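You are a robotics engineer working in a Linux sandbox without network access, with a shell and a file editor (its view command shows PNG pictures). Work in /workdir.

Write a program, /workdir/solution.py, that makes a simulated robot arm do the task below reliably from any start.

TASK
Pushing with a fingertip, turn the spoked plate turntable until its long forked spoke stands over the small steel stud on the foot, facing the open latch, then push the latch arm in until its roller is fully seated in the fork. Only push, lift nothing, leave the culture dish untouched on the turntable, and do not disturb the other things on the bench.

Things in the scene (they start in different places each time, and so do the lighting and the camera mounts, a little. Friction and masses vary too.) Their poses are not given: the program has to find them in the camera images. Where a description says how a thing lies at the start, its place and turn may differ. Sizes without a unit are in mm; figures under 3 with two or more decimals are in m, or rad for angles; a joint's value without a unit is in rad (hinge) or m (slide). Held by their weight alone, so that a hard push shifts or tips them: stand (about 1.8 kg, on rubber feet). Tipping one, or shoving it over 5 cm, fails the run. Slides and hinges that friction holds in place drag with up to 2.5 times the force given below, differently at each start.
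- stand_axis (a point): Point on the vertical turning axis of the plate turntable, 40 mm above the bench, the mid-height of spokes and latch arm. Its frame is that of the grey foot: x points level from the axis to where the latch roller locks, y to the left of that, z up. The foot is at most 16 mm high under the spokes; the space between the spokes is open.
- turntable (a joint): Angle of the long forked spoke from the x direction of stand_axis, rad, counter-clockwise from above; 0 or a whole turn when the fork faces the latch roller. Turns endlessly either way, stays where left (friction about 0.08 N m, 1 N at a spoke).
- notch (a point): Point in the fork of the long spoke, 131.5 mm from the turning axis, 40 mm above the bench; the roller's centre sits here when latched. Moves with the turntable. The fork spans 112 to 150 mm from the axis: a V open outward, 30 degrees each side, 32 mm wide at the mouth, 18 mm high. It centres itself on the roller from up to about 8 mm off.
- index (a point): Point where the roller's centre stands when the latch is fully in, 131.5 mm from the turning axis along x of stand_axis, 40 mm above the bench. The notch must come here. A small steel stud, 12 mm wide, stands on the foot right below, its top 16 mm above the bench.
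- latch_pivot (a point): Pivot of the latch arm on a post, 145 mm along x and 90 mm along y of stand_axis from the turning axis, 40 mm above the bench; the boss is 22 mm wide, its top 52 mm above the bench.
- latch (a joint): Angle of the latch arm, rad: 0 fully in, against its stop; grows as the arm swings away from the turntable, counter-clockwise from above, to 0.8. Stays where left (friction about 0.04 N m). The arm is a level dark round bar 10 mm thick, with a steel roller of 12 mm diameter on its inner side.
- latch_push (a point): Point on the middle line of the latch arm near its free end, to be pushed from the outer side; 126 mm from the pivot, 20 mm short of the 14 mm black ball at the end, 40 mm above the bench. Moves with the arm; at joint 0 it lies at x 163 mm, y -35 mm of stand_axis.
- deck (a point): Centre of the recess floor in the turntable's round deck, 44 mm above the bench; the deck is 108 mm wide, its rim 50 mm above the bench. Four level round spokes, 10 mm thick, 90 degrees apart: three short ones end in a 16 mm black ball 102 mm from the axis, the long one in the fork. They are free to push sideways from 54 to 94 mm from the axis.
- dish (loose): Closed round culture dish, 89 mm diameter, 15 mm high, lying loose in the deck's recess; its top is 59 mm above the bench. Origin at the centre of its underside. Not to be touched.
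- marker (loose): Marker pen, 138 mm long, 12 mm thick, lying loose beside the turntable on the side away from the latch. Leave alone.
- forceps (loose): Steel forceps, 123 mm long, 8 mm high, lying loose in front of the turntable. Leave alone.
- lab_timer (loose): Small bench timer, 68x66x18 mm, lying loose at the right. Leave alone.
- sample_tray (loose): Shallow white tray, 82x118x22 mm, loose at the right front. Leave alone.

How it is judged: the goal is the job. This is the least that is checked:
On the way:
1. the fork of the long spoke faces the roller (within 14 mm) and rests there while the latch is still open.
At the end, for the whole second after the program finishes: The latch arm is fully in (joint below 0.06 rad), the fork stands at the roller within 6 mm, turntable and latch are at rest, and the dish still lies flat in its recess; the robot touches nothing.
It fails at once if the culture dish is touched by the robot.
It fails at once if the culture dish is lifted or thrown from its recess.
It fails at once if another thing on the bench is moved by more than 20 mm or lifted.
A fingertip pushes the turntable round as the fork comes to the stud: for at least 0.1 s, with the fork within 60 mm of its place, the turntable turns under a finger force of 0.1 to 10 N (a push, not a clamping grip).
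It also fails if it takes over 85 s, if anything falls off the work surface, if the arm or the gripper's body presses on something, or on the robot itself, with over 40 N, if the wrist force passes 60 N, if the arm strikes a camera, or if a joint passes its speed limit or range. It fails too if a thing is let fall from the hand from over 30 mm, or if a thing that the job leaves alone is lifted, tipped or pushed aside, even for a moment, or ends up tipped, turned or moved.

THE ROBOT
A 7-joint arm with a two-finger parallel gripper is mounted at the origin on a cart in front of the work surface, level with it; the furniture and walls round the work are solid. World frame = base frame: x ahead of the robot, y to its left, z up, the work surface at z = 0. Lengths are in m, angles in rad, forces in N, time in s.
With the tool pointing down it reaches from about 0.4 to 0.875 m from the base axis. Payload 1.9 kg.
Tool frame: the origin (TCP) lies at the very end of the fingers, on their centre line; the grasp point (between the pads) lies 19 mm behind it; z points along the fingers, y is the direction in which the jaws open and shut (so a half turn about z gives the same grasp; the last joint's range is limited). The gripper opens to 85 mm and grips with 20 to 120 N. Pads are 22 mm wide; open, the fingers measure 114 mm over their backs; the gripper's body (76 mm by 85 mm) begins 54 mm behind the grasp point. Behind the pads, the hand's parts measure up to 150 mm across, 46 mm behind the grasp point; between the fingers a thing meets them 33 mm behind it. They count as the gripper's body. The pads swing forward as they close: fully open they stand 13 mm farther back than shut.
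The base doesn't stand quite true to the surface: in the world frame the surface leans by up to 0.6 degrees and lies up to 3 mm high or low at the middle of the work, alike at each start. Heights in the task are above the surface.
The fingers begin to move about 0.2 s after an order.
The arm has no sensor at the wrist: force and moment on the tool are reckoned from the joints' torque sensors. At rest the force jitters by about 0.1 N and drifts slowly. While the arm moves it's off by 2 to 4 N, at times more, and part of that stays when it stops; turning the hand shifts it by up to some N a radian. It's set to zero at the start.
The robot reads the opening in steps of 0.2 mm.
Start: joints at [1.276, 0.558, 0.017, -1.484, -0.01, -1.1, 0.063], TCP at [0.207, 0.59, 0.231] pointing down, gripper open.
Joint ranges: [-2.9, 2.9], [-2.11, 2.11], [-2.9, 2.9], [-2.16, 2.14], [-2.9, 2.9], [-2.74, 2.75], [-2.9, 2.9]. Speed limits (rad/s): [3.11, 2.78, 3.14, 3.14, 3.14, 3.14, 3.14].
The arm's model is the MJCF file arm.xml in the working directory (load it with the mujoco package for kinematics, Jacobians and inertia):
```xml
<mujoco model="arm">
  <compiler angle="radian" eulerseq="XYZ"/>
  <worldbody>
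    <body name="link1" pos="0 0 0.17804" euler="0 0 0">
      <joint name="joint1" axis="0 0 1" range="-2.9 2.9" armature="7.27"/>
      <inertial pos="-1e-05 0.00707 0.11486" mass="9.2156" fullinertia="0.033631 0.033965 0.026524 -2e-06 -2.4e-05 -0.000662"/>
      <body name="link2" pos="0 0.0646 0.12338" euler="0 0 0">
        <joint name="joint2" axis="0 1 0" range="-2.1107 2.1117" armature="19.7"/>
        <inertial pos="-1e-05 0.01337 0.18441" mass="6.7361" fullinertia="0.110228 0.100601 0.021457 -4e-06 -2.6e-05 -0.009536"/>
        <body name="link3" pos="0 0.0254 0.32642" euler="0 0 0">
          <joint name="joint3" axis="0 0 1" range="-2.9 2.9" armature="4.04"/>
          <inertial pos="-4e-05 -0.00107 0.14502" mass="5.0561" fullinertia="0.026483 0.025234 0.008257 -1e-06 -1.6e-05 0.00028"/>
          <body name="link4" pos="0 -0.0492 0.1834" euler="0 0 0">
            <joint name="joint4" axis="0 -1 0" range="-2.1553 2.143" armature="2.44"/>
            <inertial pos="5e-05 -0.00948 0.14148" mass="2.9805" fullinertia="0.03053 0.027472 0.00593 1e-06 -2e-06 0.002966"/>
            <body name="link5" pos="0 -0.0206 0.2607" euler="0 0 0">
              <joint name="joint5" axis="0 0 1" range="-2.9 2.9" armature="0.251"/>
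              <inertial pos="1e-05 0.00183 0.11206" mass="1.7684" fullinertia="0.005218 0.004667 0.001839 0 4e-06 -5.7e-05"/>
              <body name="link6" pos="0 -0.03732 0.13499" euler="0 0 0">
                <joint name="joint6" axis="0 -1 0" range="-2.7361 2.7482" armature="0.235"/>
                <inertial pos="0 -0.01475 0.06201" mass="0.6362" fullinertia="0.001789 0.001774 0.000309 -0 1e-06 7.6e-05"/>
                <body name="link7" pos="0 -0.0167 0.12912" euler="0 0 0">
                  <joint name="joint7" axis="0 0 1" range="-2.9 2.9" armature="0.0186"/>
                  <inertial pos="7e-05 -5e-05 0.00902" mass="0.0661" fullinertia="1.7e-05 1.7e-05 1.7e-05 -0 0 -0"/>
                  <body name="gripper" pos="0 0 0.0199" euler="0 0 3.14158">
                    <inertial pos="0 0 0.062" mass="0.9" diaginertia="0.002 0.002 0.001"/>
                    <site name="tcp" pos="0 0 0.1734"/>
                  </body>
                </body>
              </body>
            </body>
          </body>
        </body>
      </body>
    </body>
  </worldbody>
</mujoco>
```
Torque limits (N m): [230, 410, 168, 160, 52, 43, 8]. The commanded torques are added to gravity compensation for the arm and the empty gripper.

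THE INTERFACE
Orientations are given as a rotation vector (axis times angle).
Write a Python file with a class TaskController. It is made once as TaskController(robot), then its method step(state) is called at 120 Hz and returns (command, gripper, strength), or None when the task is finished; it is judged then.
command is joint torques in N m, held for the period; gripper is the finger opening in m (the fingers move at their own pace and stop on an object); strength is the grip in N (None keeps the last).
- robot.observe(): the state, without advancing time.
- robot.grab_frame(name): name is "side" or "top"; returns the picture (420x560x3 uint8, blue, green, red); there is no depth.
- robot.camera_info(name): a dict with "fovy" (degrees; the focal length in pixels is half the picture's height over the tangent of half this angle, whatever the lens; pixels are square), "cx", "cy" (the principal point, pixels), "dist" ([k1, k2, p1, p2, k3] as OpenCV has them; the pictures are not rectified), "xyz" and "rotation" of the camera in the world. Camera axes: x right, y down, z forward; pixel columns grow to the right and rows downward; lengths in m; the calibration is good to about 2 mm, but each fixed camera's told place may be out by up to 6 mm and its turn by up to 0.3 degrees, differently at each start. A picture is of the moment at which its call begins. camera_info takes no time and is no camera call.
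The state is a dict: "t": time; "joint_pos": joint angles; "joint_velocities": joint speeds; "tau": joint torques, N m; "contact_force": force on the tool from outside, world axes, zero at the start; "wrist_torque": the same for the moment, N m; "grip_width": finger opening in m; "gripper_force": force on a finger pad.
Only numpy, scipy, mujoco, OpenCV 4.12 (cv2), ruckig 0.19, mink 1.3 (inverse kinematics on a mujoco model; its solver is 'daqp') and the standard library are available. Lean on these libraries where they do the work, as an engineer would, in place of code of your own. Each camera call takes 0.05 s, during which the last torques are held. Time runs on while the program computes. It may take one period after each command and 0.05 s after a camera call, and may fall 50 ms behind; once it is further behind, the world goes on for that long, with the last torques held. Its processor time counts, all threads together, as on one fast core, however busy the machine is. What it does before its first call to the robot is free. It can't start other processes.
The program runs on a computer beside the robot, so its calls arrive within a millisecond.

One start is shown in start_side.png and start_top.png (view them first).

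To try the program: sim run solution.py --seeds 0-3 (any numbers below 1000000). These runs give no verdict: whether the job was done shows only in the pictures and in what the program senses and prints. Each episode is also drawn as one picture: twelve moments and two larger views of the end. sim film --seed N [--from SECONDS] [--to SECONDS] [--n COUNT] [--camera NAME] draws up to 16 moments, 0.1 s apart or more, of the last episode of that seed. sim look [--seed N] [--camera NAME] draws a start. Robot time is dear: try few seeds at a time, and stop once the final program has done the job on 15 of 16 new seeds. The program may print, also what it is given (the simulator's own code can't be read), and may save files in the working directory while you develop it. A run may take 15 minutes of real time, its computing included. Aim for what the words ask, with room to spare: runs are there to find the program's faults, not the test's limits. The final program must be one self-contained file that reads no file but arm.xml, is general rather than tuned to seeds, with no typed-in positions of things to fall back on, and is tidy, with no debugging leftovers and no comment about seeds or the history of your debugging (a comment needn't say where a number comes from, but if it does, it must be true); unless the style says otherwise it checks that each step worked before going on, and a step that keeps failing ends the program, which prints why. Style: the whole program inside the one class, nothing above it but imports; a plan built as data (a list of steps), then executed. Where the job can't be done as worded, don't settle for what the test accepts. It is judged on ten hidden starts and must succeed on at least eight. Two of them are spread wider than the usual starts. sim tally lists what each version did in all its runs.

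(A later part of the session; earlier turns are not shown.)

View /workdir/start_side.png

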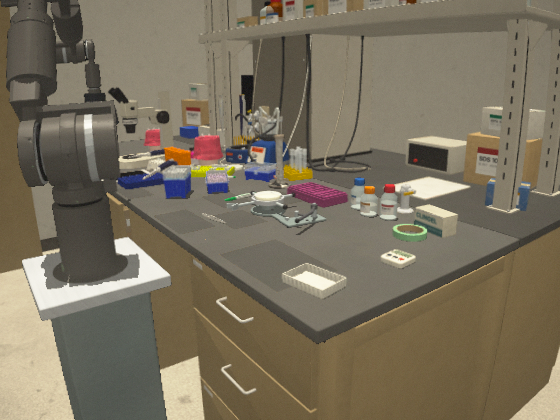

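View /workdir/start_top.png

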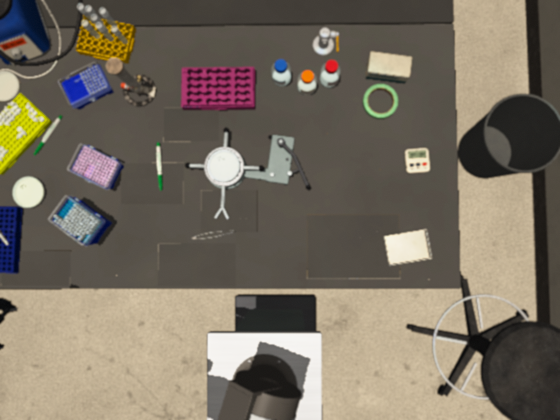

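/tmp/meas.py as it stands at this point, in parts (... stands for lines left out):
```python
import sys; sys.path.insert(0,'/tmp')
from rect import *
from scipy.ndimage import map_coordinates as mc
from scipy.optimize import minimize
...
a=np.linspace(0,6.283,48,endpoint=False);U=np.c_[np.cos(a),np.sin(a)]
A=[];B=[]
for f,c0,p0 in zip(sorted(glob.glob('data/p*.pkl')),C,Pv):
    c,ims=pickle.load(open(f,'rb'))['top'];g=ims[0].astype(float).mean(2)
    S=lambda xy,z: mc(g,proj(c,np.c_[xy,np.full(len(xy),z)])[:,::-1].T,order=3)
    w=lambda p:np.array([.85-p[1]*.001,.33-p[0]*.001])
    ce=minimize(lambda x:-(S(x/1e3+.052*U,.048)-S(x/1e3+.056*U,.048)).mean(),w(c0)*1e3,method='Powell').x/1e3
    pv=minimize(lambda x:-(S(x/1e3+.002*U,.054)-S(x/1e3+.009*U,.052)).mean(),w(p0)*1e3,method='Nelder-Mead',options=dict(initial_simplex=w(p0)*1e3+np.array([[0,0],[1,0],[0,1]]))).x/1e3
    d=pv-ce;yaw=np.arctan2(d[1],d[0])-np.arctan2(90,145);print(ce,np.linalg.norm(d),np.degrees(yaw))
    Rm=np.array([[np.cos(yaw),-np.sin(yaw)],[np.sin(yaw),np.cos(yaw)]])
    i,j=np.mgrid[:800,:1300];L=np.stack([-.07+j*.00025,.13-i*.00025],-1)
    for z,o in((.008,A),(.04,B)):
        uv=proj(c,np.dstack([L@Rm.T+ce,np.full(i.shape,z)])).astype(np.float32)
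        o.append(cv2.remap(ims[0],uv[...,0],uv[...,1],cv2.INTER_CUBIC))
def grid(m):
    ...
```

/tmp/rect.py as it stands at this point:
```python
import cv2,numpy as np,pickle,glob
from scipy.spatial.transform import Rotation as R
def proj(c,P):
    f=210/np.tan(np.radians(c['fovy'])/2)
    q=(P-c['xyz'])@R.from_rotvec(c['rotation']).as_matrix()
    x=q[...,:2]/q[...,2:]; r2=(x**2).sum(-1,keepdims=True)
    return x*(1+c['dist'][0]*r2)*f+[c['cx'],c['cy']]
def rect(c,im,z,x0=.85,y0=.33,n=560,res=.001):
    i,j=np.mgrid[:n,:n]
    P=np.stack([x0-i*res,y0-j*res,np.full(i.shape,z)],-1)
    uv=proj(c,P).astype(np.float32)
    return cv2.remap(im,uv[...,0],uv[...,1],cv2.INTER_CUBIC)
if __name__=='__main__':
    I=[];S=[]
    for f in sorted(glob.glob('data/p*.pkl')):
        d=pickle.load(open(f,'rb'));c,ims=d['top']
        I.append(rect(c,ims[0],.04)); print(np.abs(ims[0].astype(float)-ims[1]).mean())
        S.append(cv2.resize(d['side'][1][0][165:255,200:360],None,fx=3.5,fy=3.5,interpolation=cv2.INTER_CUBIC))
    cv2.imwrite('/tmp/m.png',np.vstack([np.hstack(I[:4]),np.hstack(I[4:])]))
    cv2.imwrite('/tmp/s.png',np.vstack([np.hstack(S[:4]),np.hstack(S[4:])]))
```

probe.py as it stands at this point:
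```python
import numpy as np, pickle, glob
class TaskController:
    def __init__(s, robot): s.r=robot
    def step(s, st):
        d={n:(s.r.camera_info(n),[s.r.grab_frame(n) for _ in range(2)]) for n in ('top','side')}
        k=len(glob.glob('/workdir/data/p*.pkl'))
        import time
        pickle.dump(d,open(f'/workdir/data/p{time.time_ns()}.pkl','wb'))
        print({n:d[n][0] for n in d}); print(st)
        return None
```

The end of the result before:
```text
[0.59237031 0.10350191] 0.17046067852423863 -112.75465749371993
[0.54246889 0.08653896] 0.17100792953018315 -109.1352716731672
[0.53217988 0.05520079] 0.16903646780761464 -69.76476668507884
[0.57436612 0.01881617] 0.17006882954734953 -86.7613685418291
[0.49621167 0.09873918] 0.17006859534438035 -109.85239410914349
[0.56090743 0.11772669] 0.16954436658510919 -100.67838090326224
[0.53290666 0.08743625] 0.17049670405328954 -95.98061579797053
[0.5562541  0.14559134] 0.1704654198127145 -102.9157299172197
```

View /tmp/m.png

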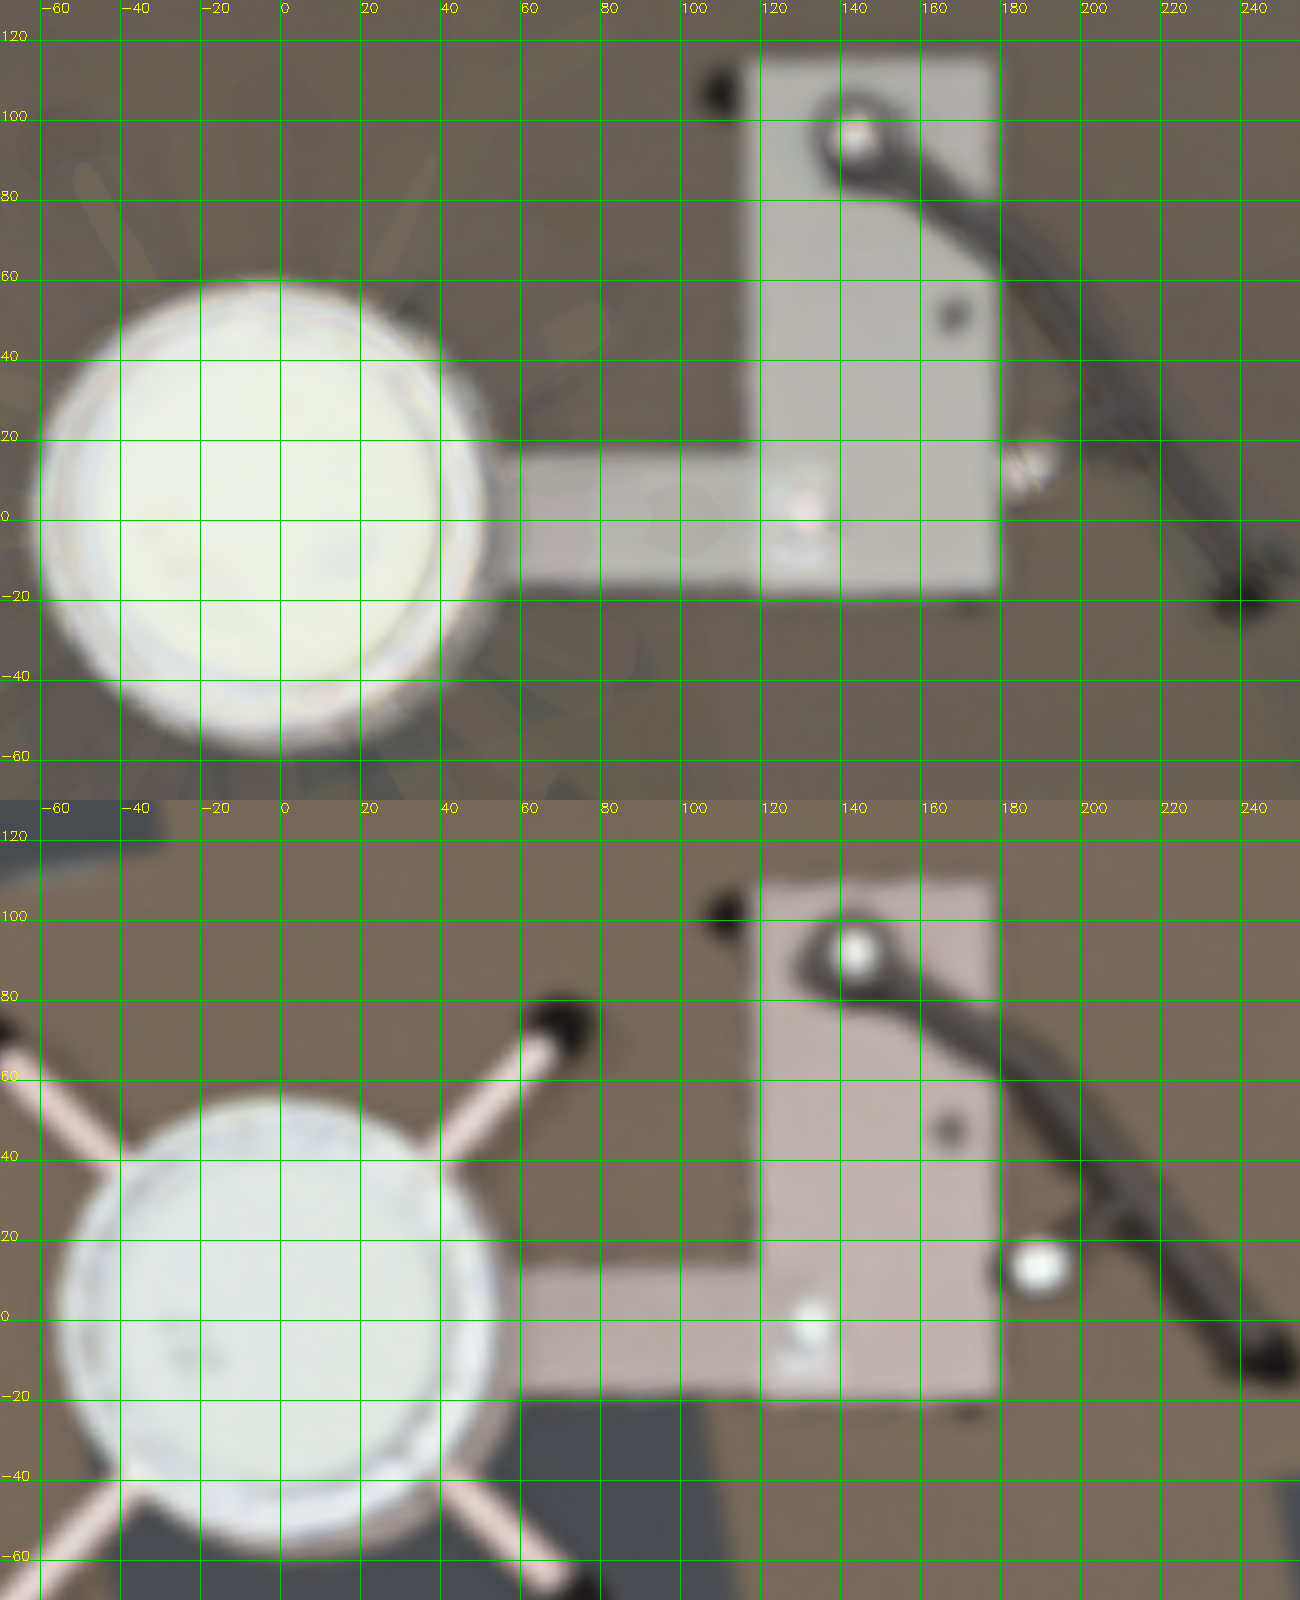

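```bash
cd /workdir; cat > solution.py <<'E'
import cv2
import mink
import mujoco
import numpy as np
import ruckig
from scipy.ndimage import map_coordinates, maximum_filter
from scipy.optimize import minimize


class TaskController:
    """Turns the plate turntable to its index and latches it, pushing with the shut fingers.

    Turntable and latch are both levers on upright axes, and both are moved by strokes: come
    down behind the lever, sweep an arc, back off, lift, stand aside and look from the top
    camera. Where a stroke really left the lever shows the camera's offset from the robot,
    so a long stroke stops short and a short, corrected one finishes the move.

    Points in the level plane are complex numbers, x + iy, in metres.
    """

    DT = 1 / 120
    TIME_LIMIT = 82.0

    # The stand, in the frame of its foot, with the latch fully in.
    SPOKE_Z = 0.040
    BAR_RADIUS = 0.005
    DECK_RADIUS = 0.054
    INDEX = 0.1315
    PIVOT = 0.145 + 0.090j
    LATCH_BEND = 0.163 + 0.045j
    LATCH_BALL = 0.163 - 0.055j
    LATCH_CLEAR = 0.32          # latch angle above which the fork passes the roller freely

    # Where the pad meets each lever, from that lever's axis; clear of deck, fork and ball.
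    SPOKE_TOUCH = 0.085
    LATCH_TOUCH = 0.163 - 0.028j - PIVOT

    # Strokes.
    FINGER_HALF = 0.008         # from the TCP to the back of a shut fingertip
    PUSH_Z, HOVER_Z, LOOK_Z = 0.027, 0.100, 0.190
    RUN_UP = 0.026              # gap to the lever when the finger comes down
    BACK_OFF = 0.008
    MAX_TURN = 1.7              # per stroke, to keep the last joint in its range
    FORK_SHORT = 0.16           # angles by which the long strokes stop short
    LATCH_SHORT = 0.20
    SEAT_PRESS = 0.002          # travel ordered beyond the latch's stop
    FORK_TOLERANCE = 0.0025
    LATCH_TOLERANCE = 0.025
    BUMP_FORCE = 10.0
    SEAT_FORCE = 6.0

    # Plan view of the reachable bench: corner, size in pixels, metres per pixel.
    VIEW_CORNER, VIEW_SIZE, VIEW_STEP = 0.20 - 0.65j, (600, 975), 0.004 / 3
    MIN_MATCH = {"wheel": 2.5, "foot": 2.5, "latch": 1.2}

    def __init__(self, robot):
        self.robot = robot
        self.model = mujoco.MjModel.from_xml_path("arm.xml")
        self.data = mujoco.MjData(self.model)
        self.reference = mink.Configuration(self.model)
        self.tool_task = mink.FrameTask("tcp", "site", position_cost=1.0, orientation_cost=0.5)
        self.posture_task = mink.PostureTask(self.model, cost=[0, 0, 0.02, 0, 0, 0, 0], gain=0.05)
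        self.posture_task.set_target(np.zeros(7))
        self.limits = [mink.ConfigurationLimit(self.model)]
        self.outlines = self._make_outlines()

        self.ref_velocity = np.zeros(7)
        self.ref_acceleration = np.zeros(7)
        self.error_sum = np.zeros(7)
        self.force = np.zeros(3)
        self.scene = None
        self.camera_offset = 0j
        self.trouble = ""

        # Each action is repeated until its check holds, at most `tries` times.
        self.plan = [
            dict(name="find the stand, latch open", tries=3,
                 action=self._look, check=self._latch_is_open),
            dict(name="swing the fork near the stud", tries=4,
                 action=lambda: self._turn(self.FORK_SHORT, speed=0.07),
                 check=lambda: abs(self.scene["fork"]) < 2 * self.FORK_SHORT),
            dict(name="bring the fork over the stud", tries=4,
                 action=lambda: self._turn(0.0, speed=0.025), check=self._fork_is_home),
            dict(name="swing the roller near the fork", tries=2,
                 action=lambda: self._close_latch(self.LATCH_SHORT, 0.04, self.BUMP_FORCE),
                 check=lambda: self.scene["latch"] < self.LATCH_SHORT + 0.12),
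            dict(name="seat the roller in the fork", tries=3,
                 action=self._seat_roller, check=self._is_latched),
        ]
        self.script = self._execute()

    def step(self, state):
        self.state = state
        self.force += 0.3 * (state["contact_force"] - self.force)
        if not next(self.script, False):
            return None
        return self._torques(), 0.0, 20.0

    # ------------------------------------------------------------------ the plan

    def _execute(self):
        """Runs the plan; like every action, it yields True once per control period."""
        self._take_start_pose()
        try:
            for step in self.plan:
                tries = 0
                while self.scene is None or not step["check"]():
                    if tries == step["tries"]:
                        raise RuntimeError(f"not done in {tries} tries. {self.trouble}")
                    tries += 1
                    yield from step["action"]()
                print(f"{self.state['t']:5.1f} s  done: {step['name']} ({self._describe()})")
        except RuntimeError as error:
            print(f"Gave up at '{step['name']}': {error} ({self._describe()})")

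    def _describe(self):
        if self.scene is None:
            return "stand not seen"
        return (f"fork {1000 * self.INDEX * self.scene['fork']:+.1f} mm of arc from the stud, "
                f"latch at {self.scene['latch']:.3f} rad")

    def _latch_is_open(self):
        return self.scene["latch"] > self.LATCH_CLEAR

    def _fork_is_home(self):
        return abs(self.scene["fork"]) * self.INDEX < self.FORK_TOLERANCE

    def _is_latched(self):
        return self.scene["latch"] < self.LATCH_TOLERANCE and self._fork_is_home()

    def _turn(self, short, speed):
        """One stroke on the long spoke, the short way round, ending `short` before the stud."""
        fork, yaw = self.scene["fork"], self.scene["yaw"]
        sense = -np.sign(fork)
        goal = fork + sense * min(abs(fork) - short, self.MAX_TURN)
        yield from self._stroke(self.scene["axis"], self.SPOKE_TOUCH, 1j * sense,
                                yaw + fork, yaw + goal, speed, self.BUMP_FORCE)
        self._learn_offset(self.scene["axis"], self.SPOKE_TOUCH, 1j * sense,
                           self.scene["yaw"] + self.scene["fork"])

    def _close_latch(self, goal, speed, max_force):
        """One stroke on the outer side of the latch arm, to the latch angle `goal`."""
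        yaw = self.scene["yaw"]
        yield from self._stroke(self.scene["pivot"], self.LATCH_TOUCH, -1,
                                yaw + self.scene["latch"], yaw + goal, speed, max_force)
        self._learn_offset(self.scene["pivot"], self.LATCH_TOUCH, -1,
                           self.scene["yaw"] + self.scene["latch"])

    def _seat_roller(self):
        yield from self._close_latch(-self.SEAT_PRESS / abs(self.LATCH_TOUCH), 0.012, self.SEAT_FORCE)

    # ------------------------------------------------------------------ strokes

    def _finger_place(self, centre, touch, push, angle):
        """Where the TCP stands when it touches a lever that is turned to `angle`.

        `touch` (on the bar's middle line) and `push` (a direction) are in the lever's frame.
        """
        in_lever = touch - push * (self.BAR_RADIUS + self.FINGER_HALF)
        return centre + self.camera_offset + in_lever * np.exp(1j * angle)

    def _stroke(self, centre, touch, push, start, goal, speed, max_force):
        """Pushes a lever from angle `start` to `goal`, then stands aside and looks."""
        radius, sense = abs(touch), np.sign(goal - start)
        entry = start - sense * self.RUN_UP / radius

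        # The back of a finger faces the lever; take the half turn that suits the last joint.
        middle = (entry + goal) / 2
        neutral = np.angle(self._finger_place(centre, touch, push, middle)) + self.neutral_twist
        twist = np.angle(push)
        twist += np.pi * round((neutral - middle - twist) / np.pi)

        def pose(angle, z=self.PUSH_Z):
            place = self._finger_place(centre, touch, push, angle)
            return np.array([place.real, place.imag, z, angle + twist])

        self.push_end = None
        yield from self._move_to(pose(entry, self.HOVER_Z))
        yield from self._settle()
        landed = yield from self._move_to(pose(entry), speed=0.09, max_force=self.BUMP_FORCE)
        if landed:
            yield from self._settle()
            yield from self._follow(lambda s: pose(entry + s * (goal - entry)),
                                    radius * abs(goal - entry), speed, max_force)
            yield from self._settle()
            self.push_end = self._measured_place()
            end = self.target[3] - twist
            yield from self._move_to(pose(end - sense * self.BACK_OFF / radius), speed=0.05)
        else:
            self.trouble = "The finger met something on its way down."
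        yield from self._move_to(np.array([*self.target[:2], self.HOVER_Z, self.target[3]]), speed=0.2)
        yield from self._look()

    def _learn_offset(self, centre, touch, push, angle):
        """Corrects the camera's offset, along the push, by where the finger left the lever."""
        if self.push_end is None:
            return
        direction = push * np.exp(1j * angle)
        miss = ((self.push_end - self._finger_place(centre, touch, push, angle)) / direction).real
        print("miss", round(miss * 1000, 2), self.scene)  #DBG
        if abs(miss) < 0.02:
            self.camera_offset += miss * direction
        else:
            self.trouble = "The lever did not follow the finger."

    # ------------------------------------------------------------------ motion

    def _take_start_pose(self):
        """Starts the reference at the arm's pose. A target is (x, y, z, heading of the jaws)."""
        joints = self.state["joint_pos"]
        self.reference.update(joints)
        tool = self.reference.get_transform_frame_to_world("tcp", "site")
        jaws = tool.rotation().as_matrix()[:, 1]
        self.target = np.array([*tool.translation(), np.arctan2(jaws[1], jaws[0])])
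        self.neutral_twist = self.target[3] - np.arctan2(self.target[1], self.target[0]) + joints[6]

    def _measured_place(self):
        return complex(*self.data.site("tcp").xpos[:2])

    def _move_to(self, goal, speed=0.4, max_force=np.inf):
        start = self.target
        length = max(np.linalg.norm(goal[:3] - start[:3]), 0.22 * abs(goal[3] - start[3]), 1e-4)
        return (yield from self._follow(lambda s: start + s * (goal - start), length, speed, max_force))

    def _follow(self, path, length, speed, max_force):
        """Follows path(0..1). Brakes and returns False if the force changes by over max_force."""
        timing, order, now = ruckig.Ruckig(1, self.DT), ruckig.InputParameter(1), ruckig.OutputParameter(1)
        order.current_position, order.target_position = [0.0], [length]
        order.max_velocity, order.max_acceleration, order.max_jerk = [speed], [0.9], [8.0]
        rest_force, free, moving = self.force.copy(), True, True
        while moving:
            if free and np.linalg.norm(self.force - rest_force) > max_force:
                free = False
                order.control_interface = ruckig.ControlInterface.Velocity
            moving = timing.update(order, now) == ruckig.Result.Working
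            now.pass_to_input(order)
            self.target = path(min(now.new_position[0] / length, 1.0))
            yield True
        return free

    def _settle(self):
        """Waits until the TCP has come to its target, or has had time enough to."""
        for tick in range(round(0.5 / self.DT)):
            yield True
            if tick > 15 and np.linalg.norm(self.data.site("tcp").xpos - self.target[:3]) < 0.0005:
                return

    def _torques(self):
        """Moves the joint reference to the target and tracks it by computed torque."""
        x, y, z, heading = self.target
        pointing_down = mink.SO3.from_z_radians(heading + np.pi / 2) @ mink.SO3.from_x_radians(np.pi)
        self.tool_task.set_target(mink.SE3.from_rotation_and_translation(pointing_down, np.array([x, y, z])))
        velocity = mink.solve_ik(self.reference, [self.tool_task, self.posture_task], self.DT,
                                 "daqp", damping=1e-5, limits=self.limits)
        self.ref_acceleration += 0.5 * ((velocity - self.ref_velocity) / self.DT - self.ref_acceleration)
        self.ref_velocity = velocity
        error = self.reference.q - self.state["joint_pos"]
        self.reference.integrate_inplace(velocity, self.DT)

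        self.data.qpos[:] = self.state["joint_pos"]
        mujoco.mj_forward(self.model, self.data)
        self.error_sum = np.clip(self.error_sum + error * self.DT, -0.004, 0.004)
        rate = 25.0
        acceleration = (self.ref_acceleration + rate ** 2 * (error + 3.0 * self.error_sum)
                        + 1.6 * rate * (velocity - self.state["joint_velocities"]))
        torques = np.zeros(7)
        mujoco.mj_mulM(self.model, self.data, torques, acceleration)
        return torques

    # ------------------------------------------------------------------ vision

    def _look(self):
        """Moves the arm out of the top camera's view of the stand and measures the stand."""
        if self.scene is not None:
            bearing = np.angle(self.scene["axis"]) + 0.5
            aside = 0.52 * np.exp(1j * bearing)
            yield from self._move_to(np.array([aside.real, aside.imag, self.LOOK_Z,
                                               bearing + self.neutral_twist]))
        for _ in range(3):
            yield from self._settle()
            scene = self._measure(self.robot.grab_frame("top"), self.robot.camera_info("top"))
            yield from self._settle()
            if all(scene["match"][part] > least for part, least in self.MIN_MATCH.items()):
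                self.scene = scene
                return
        raise RuntimeError(f"the stand is not recognised in the picture: {scene['match']}")

    def _make_outlines(self):
        """Each part's edges, as rows of (point on the light side, on the dark side, height)."""
        reach = 0.002

        def edge(a, b, z, count):
            """A straight edge from a to b, light on its left."""
            left = 1j * (b - a) / abs(b - a) * reach
            return [(p + left, p - left, z) for p in np.linspace(a, b, count)]

        def bar(a, b, half, z, count, light=True):
            side = 1j * (b - a) / abs(b - a) * (half if light else -half)
            return edge(a - side, b - side, z, count) + edge(b + side, a + side, z, count)

        def disc(centre, radius, z, count, light=True):
            outward = reach if light else -reach
            return [(centre + (radius - outward) * u, centre + (radius + outward) * u, z)
                    for u in np.exp(2j * np.pi * (np.arange(count) + 0.5) / count)]

        z, half = self.SPOKE_Z, self.BAR_RADIUS
        wheel = disc(0, self.DECK_RADIUS, 0.048, 40) + bar(0.062, 0.108, half, z, 10)
        for u in (1j, -1, -1j):
            wheel += bar(0.062 * u, 0.090 * u, half, z, 8) + disc(0.102 * u, 0.008, z, 10, light=False)
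        for side in (1j, -1j):
            wheel += bar(0.128 + 0.007 * side, 0.144 + 0.0165 * side, 0.003, 0.047, 4)

        top = 0.008
        foot = (bar(0.066, 0.110, 0.0165, top, 8)
                + edge(0.120 - 0.019j, 0.176 - 0.019j, top, 10)
                + edge(0.180 - 0.015j, 0.180 + 0.111j, top, 12)
                + edge(0.176 + 0.115j, 0.120 + 0.115j, top, 10)
                + edge(0.116 + 0.095j, 0.116 + 0.022j, top, 10)
                + disc(self.PIVOT, 0.011, 0.050, 12, light=False) + disc(self.PIVOT, 0.005, 0.054, 12))

        bend, ball = self.LATCH_BEND - self.PIVOT, self.LATCH_BALL - self.PIVOT
        latch = (bar(0.35 * bend, bend, half, z, 4, light=False)
                 + bar(bend, ball + 0.010j, half, z, 14, light=False)
                 + disc(ball, 0.007, z, 14, light=False)
                 + disc(self.INDEX - self.PIVOT, 0.006, 0.048, 14))
        return {"wheel": np.array(wheel), "foot": np.array(foot), "latch": np.array(latch)}

    def _plan_view(self, picture, camera):
        """The picture in grey, redrawn on the plane of the spokes: columns along x, rows along y."""
        focal = picture.shape[0] / 2 / np.tan(np.radians(camera["fovy"]) / 2)
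        lens = np.array([[focal, 0, camera["cx"]], [0, focal, camera["cy"]], [0, 0, 1]])
        corner = np.array([self.VIEW_CORNER.real, self.VIEW_CORNER.imag, self.SPOKE_Z]) - camera["xyz"]
        to_world = np.column_stack([[self.VIEW_STEP, 0, 0], [0, self.VIEW_STEP, 0], corner])
        to_camera = cv2.Rodrigues(np.asarray(camera["rotation"], float))[0].T @ to_world
        maps = cv2.initUndistortRectifyMap(lens, np.asarray(camera["dist"], float), np.linalg.inv(to_camera),
                                           np.eye(3), self.VIEW_SIZE, cv2.CV_32FC1)
        grey = cv2.cvtColor(picture.astype(np.float32), cv2.COLOR_BGR2GRAY)
        return cv2.remap(grey, *maps, cv2.INTER_CUBIC, borderMode=cv2.BORDER_REPLICATE)

    def _deck_candidates(self, view):
        """Centres of the light discs in the plan view that are most like the deck."""
        thin = 2
        step = thin * self.VIEW_STEP
        count = int(0.064 / step)
        radius = step * np.hypot(*np.mgrid[-count:count + 1, -count:count + 1])
        inside = (radius > self.DECK_RADIUS - 0.012) & (radius < self.DECK_RADIUS)
        outside = (radius > self.DECK_RADIUS) & (radius < self.DECK_RADIUS + 0.010)
        likeness = cv2.filter2D(view[::thin, ::thin], -1, inside / inside.sum() - outside / outside.sum())
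        rows, columns = np.nonzero(likeness == maximum_filter(likeness, 15))
        best = np.argsort(likeness[rows, columns])[-3:]
        return self.VIEW_CORNER + step * (columns[best] + 1j * rows[best])

    def _measure(self, picture, camera):
        """Fits the outlines of wheel, foot and latch to one picture from the top camera."""
        view = self._plan_view(picture, camera)
        below, height = complex(*camera["xyz"][:2]), camera["xyz"][2]

        def match(part, origin, angles):
            """Mean root contrast across a part's edges, for each of the angles."""
            outline = self.outlines[part]
            points = origin + np.multiply.outer(np.exp(1j * angles), outline[:, :2])
            parallax = (height - self.SPOKE_Z) / (height - outline[:, 2:].real)
            pixels = (below + (points - below) * parallax - self.VIEW_CORNER) / self.VIEW_STEP
            grey = map_coordinates(view, [pixels.imag, pixels.real], order=1, mode="nearest")
            contrast = grey[..., 0] - grey[..., 1]
            return np.mean(contrast / np.sqrt(np.abs(contrast) + 4.0), axis=-1)

        def scan(part, origin, angles):
            scores = match(part, origin, angles)
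            return scores.max(), angles[scores.argmax()], origin

        circle = np.radians(np.arange(-180, 180, 1.5))
        _, spoke, axis = max((scan("wheel", place, circle) for place in self._deck_candidates(view)),
                             key=lambda found: found[0])
        start = np.array([axis.real, axis.imag, spoke])
        scale = np.array([0.001, 0.001, 0.01])
        fit = minimize(lambda p: -match("wheel", complex(*(start + scale * p)[:2]), spoke + scale[2] * p[2]),
                       np.zeros(3), method="Nelder-Mead",
                       options=dict(initial_simplex=np.eye(4, 3), xatol=0.03, fatol=0.01))
        x, y, spoke = start + scale * fit.x
        axis = complex(x, y)

        fine = np.linspace(-0.03, 0.03, 61)
        _, yaw, _ = scan("foot", axis, circle)
        foot_match, yaw, _ = scan("foot", axis, yaw + fine)
        pivot = axis + self.PIVOT * np.exp(1j * yaw)
        latch_match, arm, _ = scan("latch", pivot, yaw + np.arange(-0.06, 0.86, 0.002))
        return dict(axis=axis, yaw=yaw, pivot=pivot, latch=arm - yaw,
                    fork=np.angle(np.exp(1j * (spoke - yaw))),
                    match=dict(wheel=-fit.fun, foot=foot_match, latch=latch_match))
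E
cat > /tmp/tv.py <<'E'
import sys,time; sys.path[:0]=['/workdir','/tmp']
from rect import *
from solution import TaskController as T
t=T(None);I=[]
for f in sorted(glob.glob(sys.argv[1])):
    c,ims=pickle.load(open(f,'rb'))['top']
    for im in ims:
        t0=time.process_time();s=t._measure(im,c)
        print(f"{time.process_time()-t0:.3f}",np.round(s['axis'],4),*[f"{k} {s[k]:.4f}" for k in('yaw','fork','latch')],{k:round(float(v),2) for k,v in s['match'].items()})
    o=rect(c,im,.04,s['axis'].real+.22,s['axis'].imag+.17,n=660,res=.00066)
    cam=complex(*c['xyz'][:2]);H=c['xyz'][2]
    for p,org,a in(('wheel',s['axis'],s['yaw']+s['fork']),('foot',s['axis'],s['yaw']),('latch',s['pivot'],s['yaw']+s['latch'])):
        for l,d,z in t.outlines[p]:
            q=org+(l+d)/2*np.exp(1j*a);q=cam+(q-cam)*(H-.04)/(H-z.real)
            cv2.circle(o,(round((s['axis'].imag+.17-q.imag)/.00066),round((s['axis'].real+.22-q.real)/.00066)),1,(0,0,255),-1)
    I.append(o)
I=I[:9];I+=[I[0]*0]*(-len(I)%3)
cv2.imwrite('/tmp/m.png',np.vstack([np.hstack(I[i:i+3]) for i in range(0,len(I),3)]))
E
python /tmp/tv.py 'data/p*.pkl'
```

View /tmp/m.png

```text
0.045 (0.5924+0.1031j) yaw -1.9675 fork -2.6205 latch 0.5860 {'wheel': 7.99, 'foot': 6.82, 'latch': 4.14}
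0.039 (0.5925+0.1031j) yaw -1.9675 fork -2.6206 latch 0.5900 {'wheel': 7.99, 'foot': 6.82, 'latch': 4.13}
0.039 (0.542+0.0867j) yaw -1.9011 fork 2.3284 latch 0.6960 {'wheel': 7.78, 'foot': 6.57, 'latch': 3.03}
0.038 (0.542+0.0867j) yaw -1.9011 fork 2.3284 latch 0.6960 {'wheel': 7.79, 'foot': 6.57, 'latch': 3.02}
0.040 (0.5323+0.0555j) yaw -1.2195 fork -1.0674 latch 0.6320 {'wheel': 7.25, 'foot': 4.85, 'latch': 3.83}
0.038 (0.5323+0.0555j) yaw -1.2195 fork -1.0676 latch 0.6320 {'wheel': 7.25, 'foot': 4.85, 'latch': 3.86}
0.037 (0.5748+0.0187j) yaw -1.5154 fork -1.3756 latch 0.5900 {'wheel': 7.4, 'foot': 6.0, 'latch': 3.92}
0.039 (0.5748+0.0186j) yaw -1.5154 fork -1.3755 latch 0.5880 {'wheel': 7.4, 'foot': 6.01, 'latch': 3.95}
0.039 (0.4964+0.0979j) yaw -1.9171 fork 3.1388 latch 0.5660 {'wheel': 7.54, 'foot': 7.26, 'latch': 4.19}
0.039 (0.4964+0.0979j) yaw -1.9171 fork 3.1388 latch 0.5660 {'wheel': 7.54, 'foot': 7.26, 'latch': 4.22}
0.039 (0.561+0.1169j) yaw -1.7561 fork -2.3298 latch 0.6520 {'wheel': 7.48, 'foot': 5.75, 'latch': 3.47}
0.038 (0.561+0.1169j) yaw -1.7561 fork -2.3298 latch 0.6540 {'wheel': 7.47, 'foot': 5.75, 'latch': 3.49}
0.042 (0.533+0.0869j) yaw -1.6755 fork -1.9726 latch 0.5720 {'wheel': 7.28, 'foot': 6.36, 'latch': 3.42}
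0.041 (0.5331+0.0869j) yaw -1.6745 fork -1.9735 latch 0.5720 {'wheel': 7.29, 'foot': 6.36, 'latch': 3.43}
0.043 (0.5557+0.1456j) yaw -1.7902 fork 1.0629 latch 0.5760 {'wheel': 7.32, 'foot': 6.43, 'latch': 4.09}
0.040 (0.5557+0.1456j) yaw -1.7912 fork 1.0636 latch 0.5780 {'wheel': 7.32, 'foot': 6.44, 'latch': 4.05}
```

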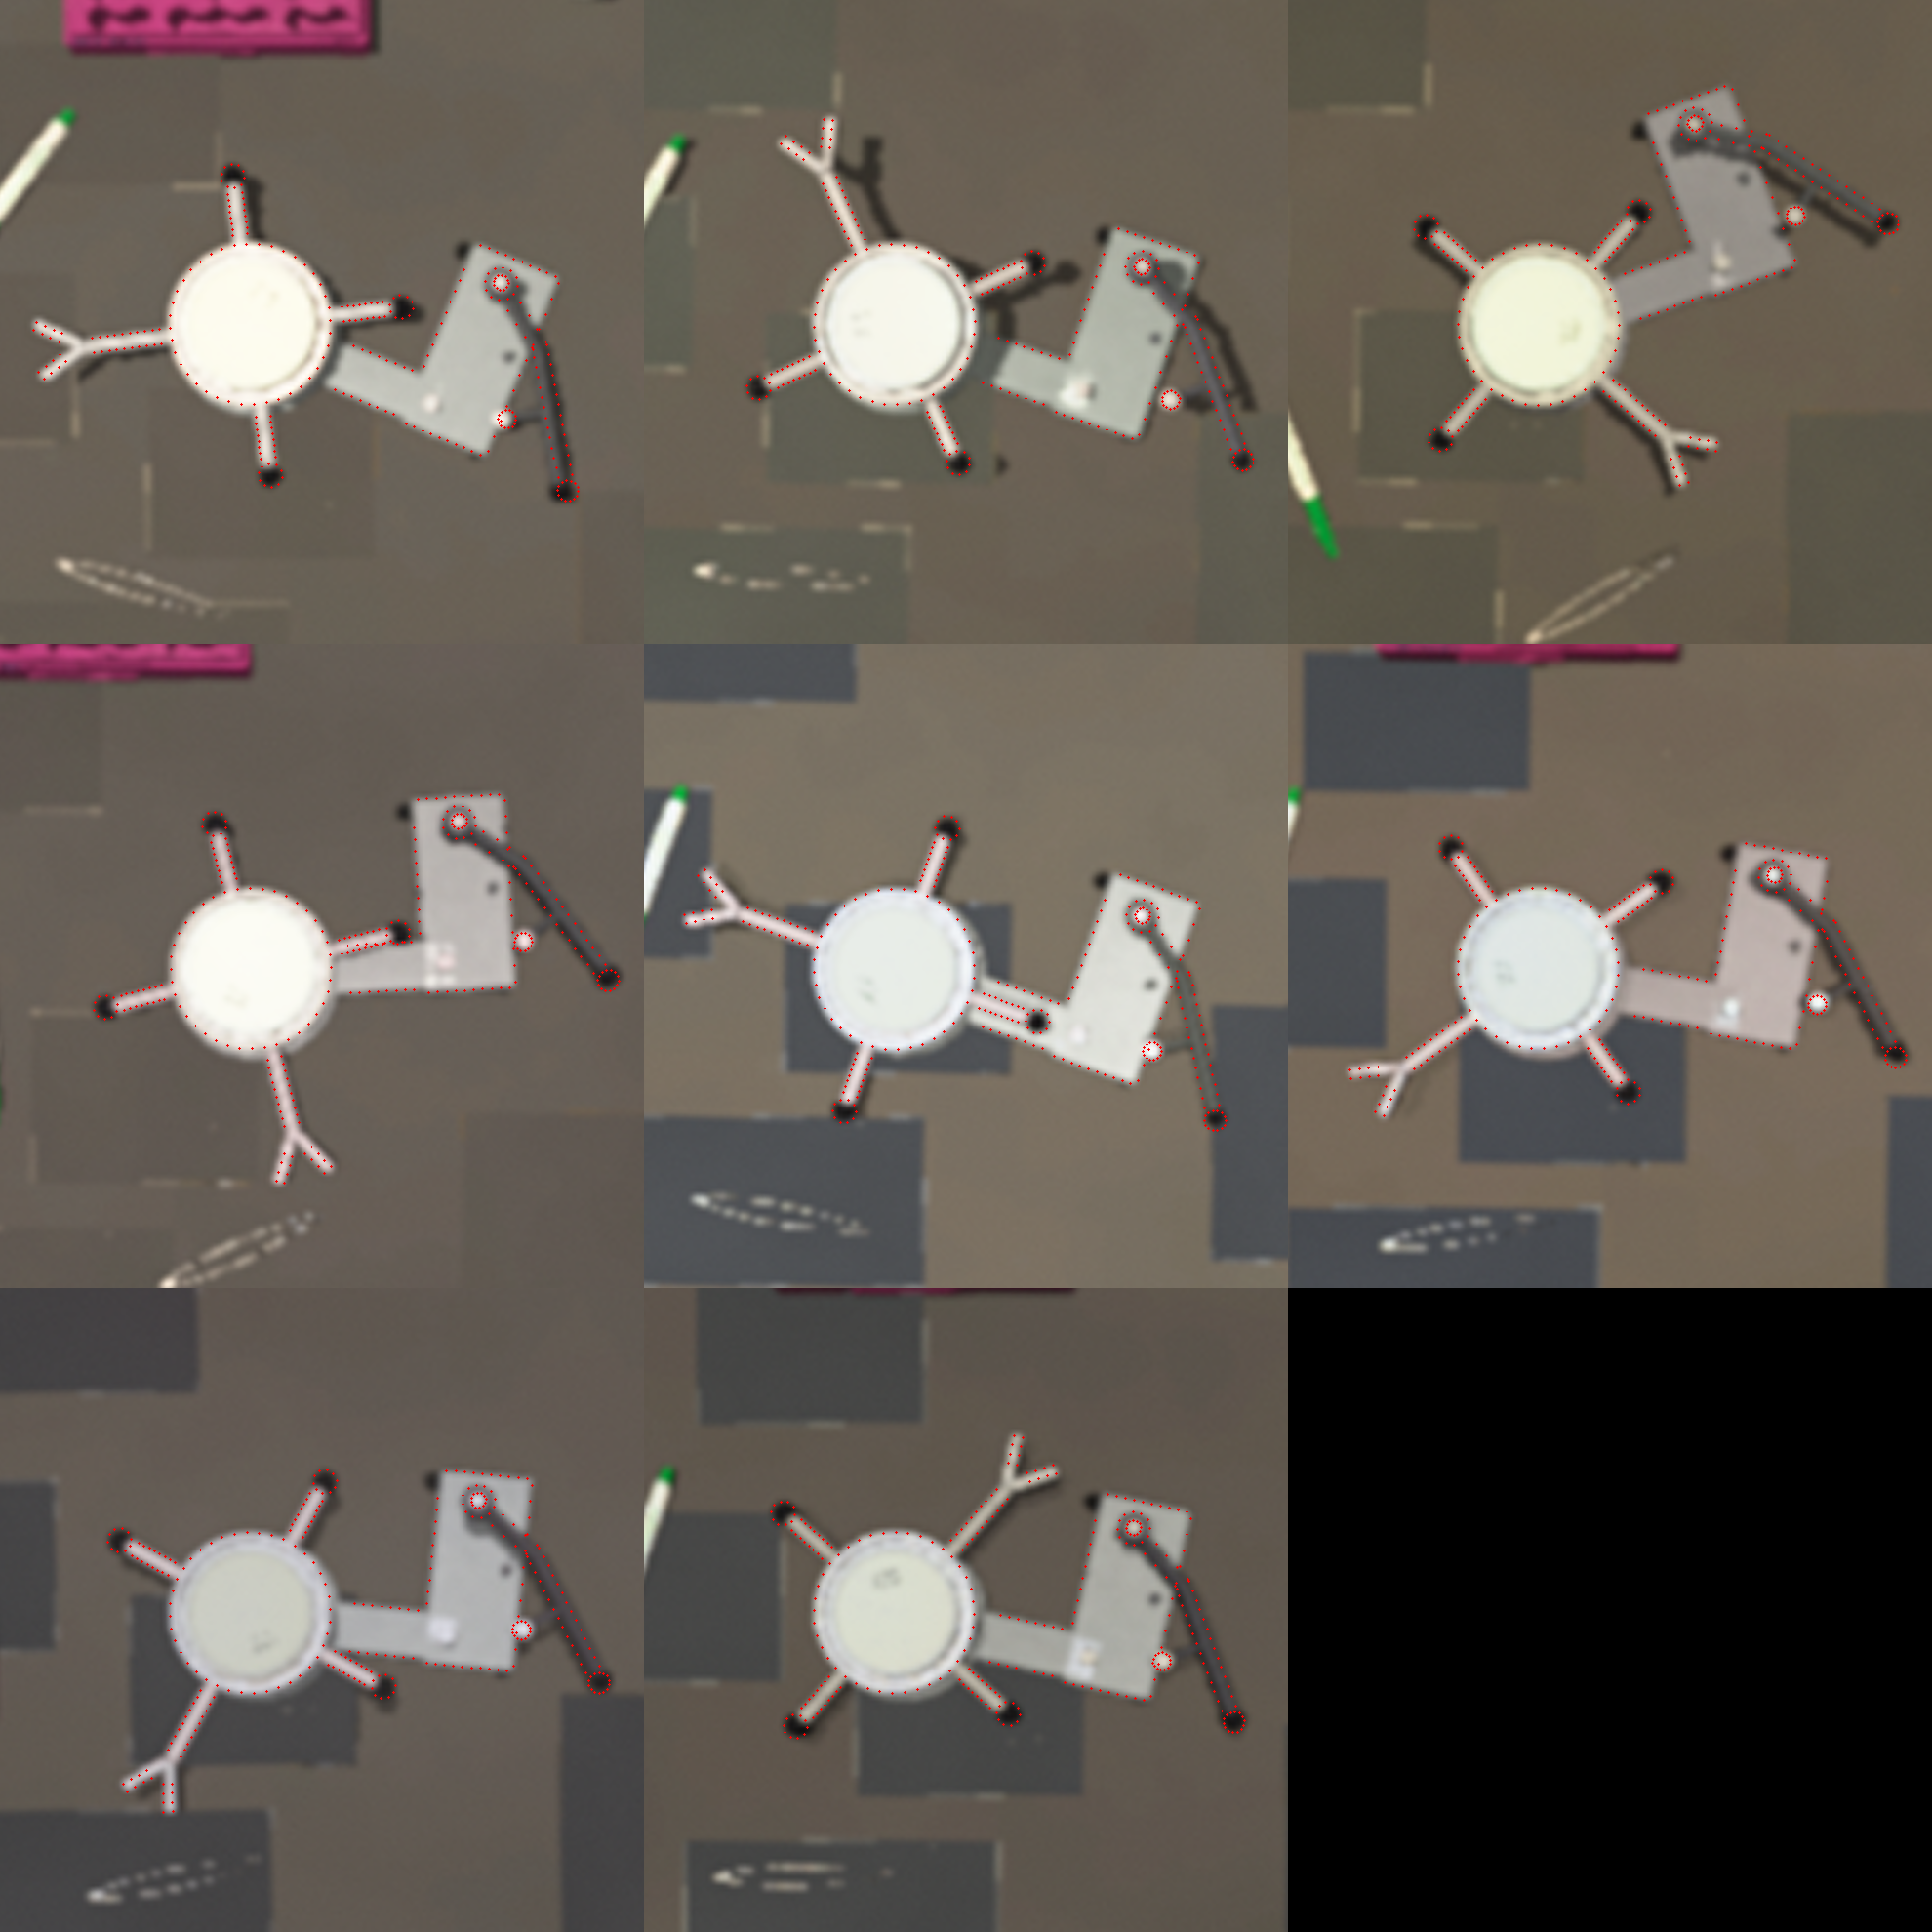

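```bash
cd /workdir; cat > /tmp/dry.py <<'E'
import sys,time,io,contextlib; sys.path[:0]=['/workdir']
import numpy as np,mujoco
from solution import TaskController as T
rng=np.random.default_rng(0)
class Rb:
    def grab_frame(s,n):pass
    def camera_info(s,n):pass
for k in range(int(sys.argv[1])):
    m=mujoco.MjModel.from_xml_path('arm.xml');m.opt.gravity[:]=0;m.opt.timestep=1/480;d=mujoco.MjData(m)
    d.qpos[:]=[1.276,0.558,0.017,-1.484,-0.01,-1.1,0.063]
    ax=complex(rng.uniform(.46,.66),rng.uniform(-.05,.22));yaw=rng.uniform(-2.4,-.8)
    W=dict(fork=rng.uniform(-3.14,3.14),latch=.6);off=complex(*rng.uniform(-.008,.008,2));pv=ax+T.PIVOT*np.exp(1j*yaw);f0=W['fork']
    t=T(Rb());t._measure=lambda *a:dict(axis=ax+off,yaw=yaw,pivot=pv+off,**W,match=dict(wheel=9,foot=9,latch=9))
    Q=[];V=[];E=[];prev=np.zeros(7);o=io.StringIO();c=0
    with contextlib.redirect_stdout(o):
      while 1:
        t0=time.process_time();r=t.step(dict(t=d.time,joint_pos=d.qpos.copy(),joint_velocities=d.qvel.copy(),contact_force=np.zeros(3),grip_width=0.));c+=time.process_time()-t0
        if r is None:break
        d.qfrc_applied[:]=prev;prev=r[0];mujoco.mj_step(m,d,4);Q.append(d.qpos.copy());V.append(d.qvel.copy())
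        p=d.site('tcp').xpos;E.append(np.linalg.norm(p-t.target[:3]))
        if p[2]<.04:
            z=complex(*p[:2]);l=(z-ax)/np.exp(1j*(yaw+W['fork']))
            if .06<l.real<.11 and abs(l.imag)<.013:W['fork']-=np.sign(l.imag)*(.013-abs(l.imag))/l.real
            l=(z-pv)/np.exp(1j*(yaw+W['latch']))
            if -.14<l.imag<-.09 and .01<l.real<.031:W['latch']=max(0,W['latch']-(.031-l.real)/.118)
    print(f"{f0:.2f} t {d.time:.1f} cpu {c/len(Q)*1e3:.2f}ms",np.abs(Q).max(0).round(2),np.abs(V).max(0).round(2),f"{max(E):.4f}",o.getvalue().splitlines()[-1][:110])
E
python /tmp/dry.py 14
cat > mkdbg.sh <<'E'
cp solution.py dbg.py; cat >> dbg.py <<'F'

import pickle, time
Base = TaskController
class TaskController(Base):
    def __init__(s, r):
        super().__init__(r); s.log=[]; s.pics=[]
    def _measure(s, p, c):
        r=super()._measure(p,c); s.pics.append((p,c,r,s.state['t'])); return r
    def step(s, st):
        r=super().step(st)
        s.log.append(np.r_[st['t'],s.target,s.data.site('tcp').xpos,st['contact_force'],st['joint_pos'],s.reference.q,st['grip_width']])
        if r is None:
            n=f'/workdir/data/r{time.time_ns()}.pkl'; pickle.dump((np.array(s.log),s.pics),open(n,'wb')); print(n)
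        return r
F
E
sh mkdbg.sh
```

```text
-3.04 t 43.6 cpu 0.13ms [1.29 0.88 0.02 2.13 0.01 1.1  2.39] [0.9  0.4  0.16 0.53 0.09 0.5  2.2 ] 0.0011  43.6 s  done: seat the roller in the fork (fork +0.1 mm of arc from the stud, latch at 0.000 rad)
2.73 t 45.0 cpu 0.12ms [1.29 0.9  0.02 1.93 0.01 1.1  1.68] [0.79 0.46 0.16 0.63 0.09 0.4  1.32] 0.0012  45.0 s  done: seat the roller in the fork (fork +2.0 mm of arc from the stud, latch at 0.000 rad)
-2.04 t 37.9 cpu 0.13ms [1.29 1.07 0.02 1.96 0.01 1.16 1.72] [0.81 0.55 0.16 0.98 0.09 0.44 1.76] 0.0012  37.9 s  done: seat the roller in the fork (fork +0.1 mm of arc from the stud, latch at 0.000 rad)
-2.36 t 41.4 cpu 0.13ms [1.29 0.76 0.49 2.16 0.79 1.1  2.19] [1.69 0.63 3.15 0.66 1.81 0.53 1.88] 0.0032  41.4 s  done: seat the roller in the fork (fork +0.6 mm of arc from the stud, latch at 0.000 rad)
3.02 t 44.4 cpu 0.13ms [1.29 1.07 0.02 1.97 0.01 1.16 2.27] [0.81 0.55 0.16 0.98 0.09 0.44 1.67] 0.0012  44.4 s  done: seat the roller in the fork (fork +0.4 mm of arc from the stud, latch at 0.000 rad)
1.39 t 36.3 cpu 0.13ms [1.29 0.88 0.02 2.06 0.01 1.1  2.03] [0.86 0.39 0.16 0.58 0.09 0.47 1.59] 0.0011  36.3 s  done: seat the roller in the fork (fork +0.6 mm of arc from the stud, latch at 0.000 rad)
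-0.89 t 36.1 cpu 0.13ms [1.29 0.98 0.02 1.96 0.01 1.1  1.84] [0.8  0.48 0.16 0.8  0.09 0.44 1.94] 0.0012  36.1 s  done: seat the roller in the fork (fork -0.7 mm of arc from the stud, latch at 0.000 rad)
2.45 t 44.0 cpu 0.13ms [1.29 0.86 0.02 1.97 0.01 1.1  1.76] [0.81 0.41 0.16 0.52 0.09 0.42 1.32] 0.0012  44.0 s  done: seat the roller in the fork (fork -0.7 mm of arc from the stud, latch at 0.000 rad)
-1.64 t 36.1 cpu 0.13ms [1.29 0.8  0.09 2.16 0.15 1.1  1.77] [0.83 0.37 0.22 0.8  0.36 0.53 1.96] 0.0011  36.1 s  done: seat the roller in the fork (fork -1.4 mm of arc from the stud, latch at 0.000 rad)
1.86 t 37.4 cpu 0.13ms [1.29 0.79 0.02 2.   0.01 1.1  1.55] [0.83 0.35 0.16 0.61 0.09 0.43 1.25] 0.0011  37.4 s  done: seat the roller in the fork (fork +1.1 mm of arc from the stud, latch at 0.000 rad)
0.50 t 34.3 cpu 0.13ms [1.29 0.74 0.1  2.16 0.17 1.1  1.77] [0.96 0.49 0.6  0.72 0.44 0.47 1.59] 0.0011  34.3 s  done: seat the roller in the fork (fork -0.1 mm of arc from the stud, latch at 0.000 rad)
-2.48 t 41.8 cpu 0.12ms [1.29 0.76 0.04 2.16 0.07 1.1  2.05] [0.93 0.45 0.18 0.53 0.31 0.51 1.37] 0.0011  41.8 s  done: seat the roller in the fork (fork +0.8 mm of arc from the stud, latch at 0.000 rad)
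-0.47 t 33.2 cpu 0.13ms [1.29 0.75 0.02 1.99 0.01 1.1  1.24] [0.83 0.35 0.16 0.67 0.09 0.46 1.37] 0.0011  33.2 s  done: seat the roller in the fork (fork +2.2 mm of arc from the stud, latch at 0.000 rad)
-0.02 t 20.6 cpu 0.13ms [1.29 1.06 0.02 1.84 0.01 1.15 1.34] [0.76 0.53 0.16 0.96 0.09 0.44 0.8 ] 0.0012  20.6 s  done: seat the roller in the fork (fork -2.1 mm of arc from the stud, latch at 0.000 rad)
```

```bash
cd /workdir; python - <<'E'
s=open('solution.py').read()
def rep(a,b):
    global s
    assert a in s,a
    s=s.replace(a,b)
rep('''    FINGER_HALF = 0.008         # from the TCP to the back of a shut fingertip
    PUSH_Z, HOVER_Z, LOOK_Z = 0.027, 0.100, 0.190
''','''    TIP_DEPTH = 0.012           # the tool point is moved this far up the fingers, to the contact
    FINGER_HALF = 0.008         # from the tool point to the back of a shut fingertip
    HOVER_Z, LOOK_Z = 0.110, 0.200
    WRIST_MIN_REACH = 0.475     # the hand leans outward to keep the wrist this far from the base
    WRIST_LENGTH = 0.31
''')
rep("z=self.PUSH_Z","z=self.SPOKE_Z")
rep('''        self.data = mujoco.MjData(self.model)
''','''        self.model.site("tcp").pos[2] -= self.TIP_DEPTH
        self.data = mujoco.MjData(self.model)
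''')
rep("[mink.ConfigurationLimit(self.model)]",'''[mink.ConfigurationLimit(self.model, min_distance_from_limits=0.03),
                       mink.VelocityLimit(self.model, {f"joint{i}": 2.2 for i in range(1, 8)})]''')
rep('''        x, y, z, heading = self.target
        pointing_down = mink.SO3.from_z_radians(heading + np.pi / 2) @ mink.SO3.from_x_radians(np.pi)
        self.tool_task.set_target(mink.SE3.from_rotation_and_translation(pointing_down, np.array([x, y, z])))
''','''        self.tool_task.set_target(self._tool_pose())
''')
rep('''    def _torques(self):''','''    def _tool_pose(self):
        """The target as a pose: fingers down, leaning where the elbow could not fold far enough."""
        x, y, z, heading = self.target
        reach = np.hypot(x, y)
        shortfall = 0.01 * np.logaddexp(0, (self.WRIST_MIN_REACH - reach) / 0.01)
        lean = np.arcsin(min(shortfall / self.WRIST_LENGTH, 0.6))
        rotation = (mink.SO3.exp(lean / reach * np.array([-y, x, 0]))
                    @ mink.SO3.from_rpy_radians(np.pi, 0, heading + np.pi / 2))
        return mink.SE3.from_rotation_and_translation(rotation, np.array([x, y, z]))

    def _torques(self):''')
rep("0.22 * abs","0.26 * abs")
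open('solution.py','w').write(s)
E
python /tmp/dry.py 14; sh mkdbg.sh
```

```text
-3.04 t 44.1 cpu 0.15ms [1.29 0.87 0.02 2.06 0.01 1.1  2.39] [0.9  0.38 0.16 0.53 0.09 0.47 1.86] 0.0125  44.1 s  done: seat the roller in the fork (fork +0.1 mm of arc from the stud, latch at 0.000 rad)
2.73 t 45.7 cpu 0.14ms [1.29 0.9  0.02 1.93 0.01 1.1  1.68] [0.79 0.46 0.16 0.64 0.09 0.4  1.13] 0.0125  45.7 s  done: seat the roller in the fork (fork +2.0 mm of arc from the stud, latch at 0.000 rad)
-2.04 t 38.4 cpu 0.15ms [1.29 1.07 0.02 1.95 0.01 1.16 1.72] [0.81 0.55 0.16 0.99 0.09 0.44 1.76] 0.0125  38.4 s  done: seat the roller in the fork (fork +0.1 mm of arc from the stud, latch at 0.000 rad)
-2.36 t 42.1 cpu 0.15ms [1.29 0.75 0.02 2.06 0.04 1.1  2.19] [1.03 0.39 0.16 0.46 0.09 0.47 1.11] 0.0125  42.1 s  done: seat the roller in the fork (fork +0.6 mm of arc from the stud, latch at 0.000 rad)
3.02 t 44.5 cpu 0.15ms [1.29 1.07 0.02 1.97 0.01 1.16 2.27] [0.81 0.55 0.16 0.98 0.09 0.44 1.67] 0.0125  44.5 s  done: seat the roller in the fork (fork +0.4 mm of arc from the stud, latch at 0.000 rad)
1.39 t 36.6 cpu 0.15ms [1.29 0.88 0.02 2.04 0.01 1.1  2.03] [0.86 0.39 0.16 0.58 0.09 0.46 1.59] 0.0125  36.6 s  done: seat the roller in the fork (fork +0.6 mm of arc from the stud, latch at 0.000 rad)
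-0.89 t 36.6 cpu 0.15ms [1.29 0.98 0.02 1.96 0.01 1.1  1.84] [0.79 0.48 0.16 0.8  0.09 0.44 1.94] 0.0125  36.6 s  done: seat the roller in the fork (fork -0.7 mm of arc from the stud, latch at 0.000 rad)
2.45 t 44.8 cpu 0.15ms [1.29 0.86 0.02 1.96 0.01 1.1  1.76] [0.81 0.41 0.16 0.52 0.09 0.42 1.13] 0.0125  44.8 s  done: seat the roller in the fork (fork -0.7 mm of arc from the stud, latch at 0.000 rad)
-1.64 t 36.2 cpu 0.15ms [1.29 0.8  0.02 2.06 0.02 1.1  1.77] [0.84 0.36 0.16 0.8  0.09 0.53 1.96] 0.0125  36.2 s  done: seat the roller in the fork (fork -1.3 mm of arc from the stud, latch at 0.000 rad)
1.86 t 38.0 cpu 0.15ms [1.29 0.79 0.02 1.98 0.01 1.1  1.55] [0.83 0.35 0.16 0.61 0.09 0.43 1.06] 0.0125  38.0 s  done: seat the roller in the fork (fork +1.1 mm of arc from the stud, latch at 0.000 rad)
0.50 t 34.4 cpu 0.15ms [1.29 0.74 0.02 2.06 0.02 1.1  1.77] [0.94 0.38 0.16 0.72 0.09 0.47 1.59] 0.0125  34.4 s  done: seat the roller in the fork (fork -0.2 mm of arc from the stud, latch at 0.000 rad)
-2.48 t 42.2 cpu 0.15ms [1.29 0.76 0.02 2.06 0.02 1.1  2.05] [0.93 0.38 0.16 0.4  0.09 0.47 1.16] 0.0125  42.2 s  done: seat the roller in the fork (fork +0.9 mm of arc from the stud, latch at 0.000 rad)
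-0.47 t 33.3 cpu 0.15ms [1.29 0.75 0.02 1.98 0.01 1.1  1.24] [0.83 0.35 0.16 0.67 0.09 0.46 1.37] 0.0125  33.3 s  done: seat the roller in the fork (fork +2.2 mm of arc from the stud, latch at 0.000 rad)
-0.02 t 20.6 cpu 0.15ms [1.29 1.06 0.02 1.84 0.01 1.15 1.34] [0.76 0.53 0.16 0.96 0.09 0.44 0.8 ] 0.0125  20.6 s  done: seat the roller in the fork (fork -2.1 mm of arc from the stud, latch at 0.000 rad)
```

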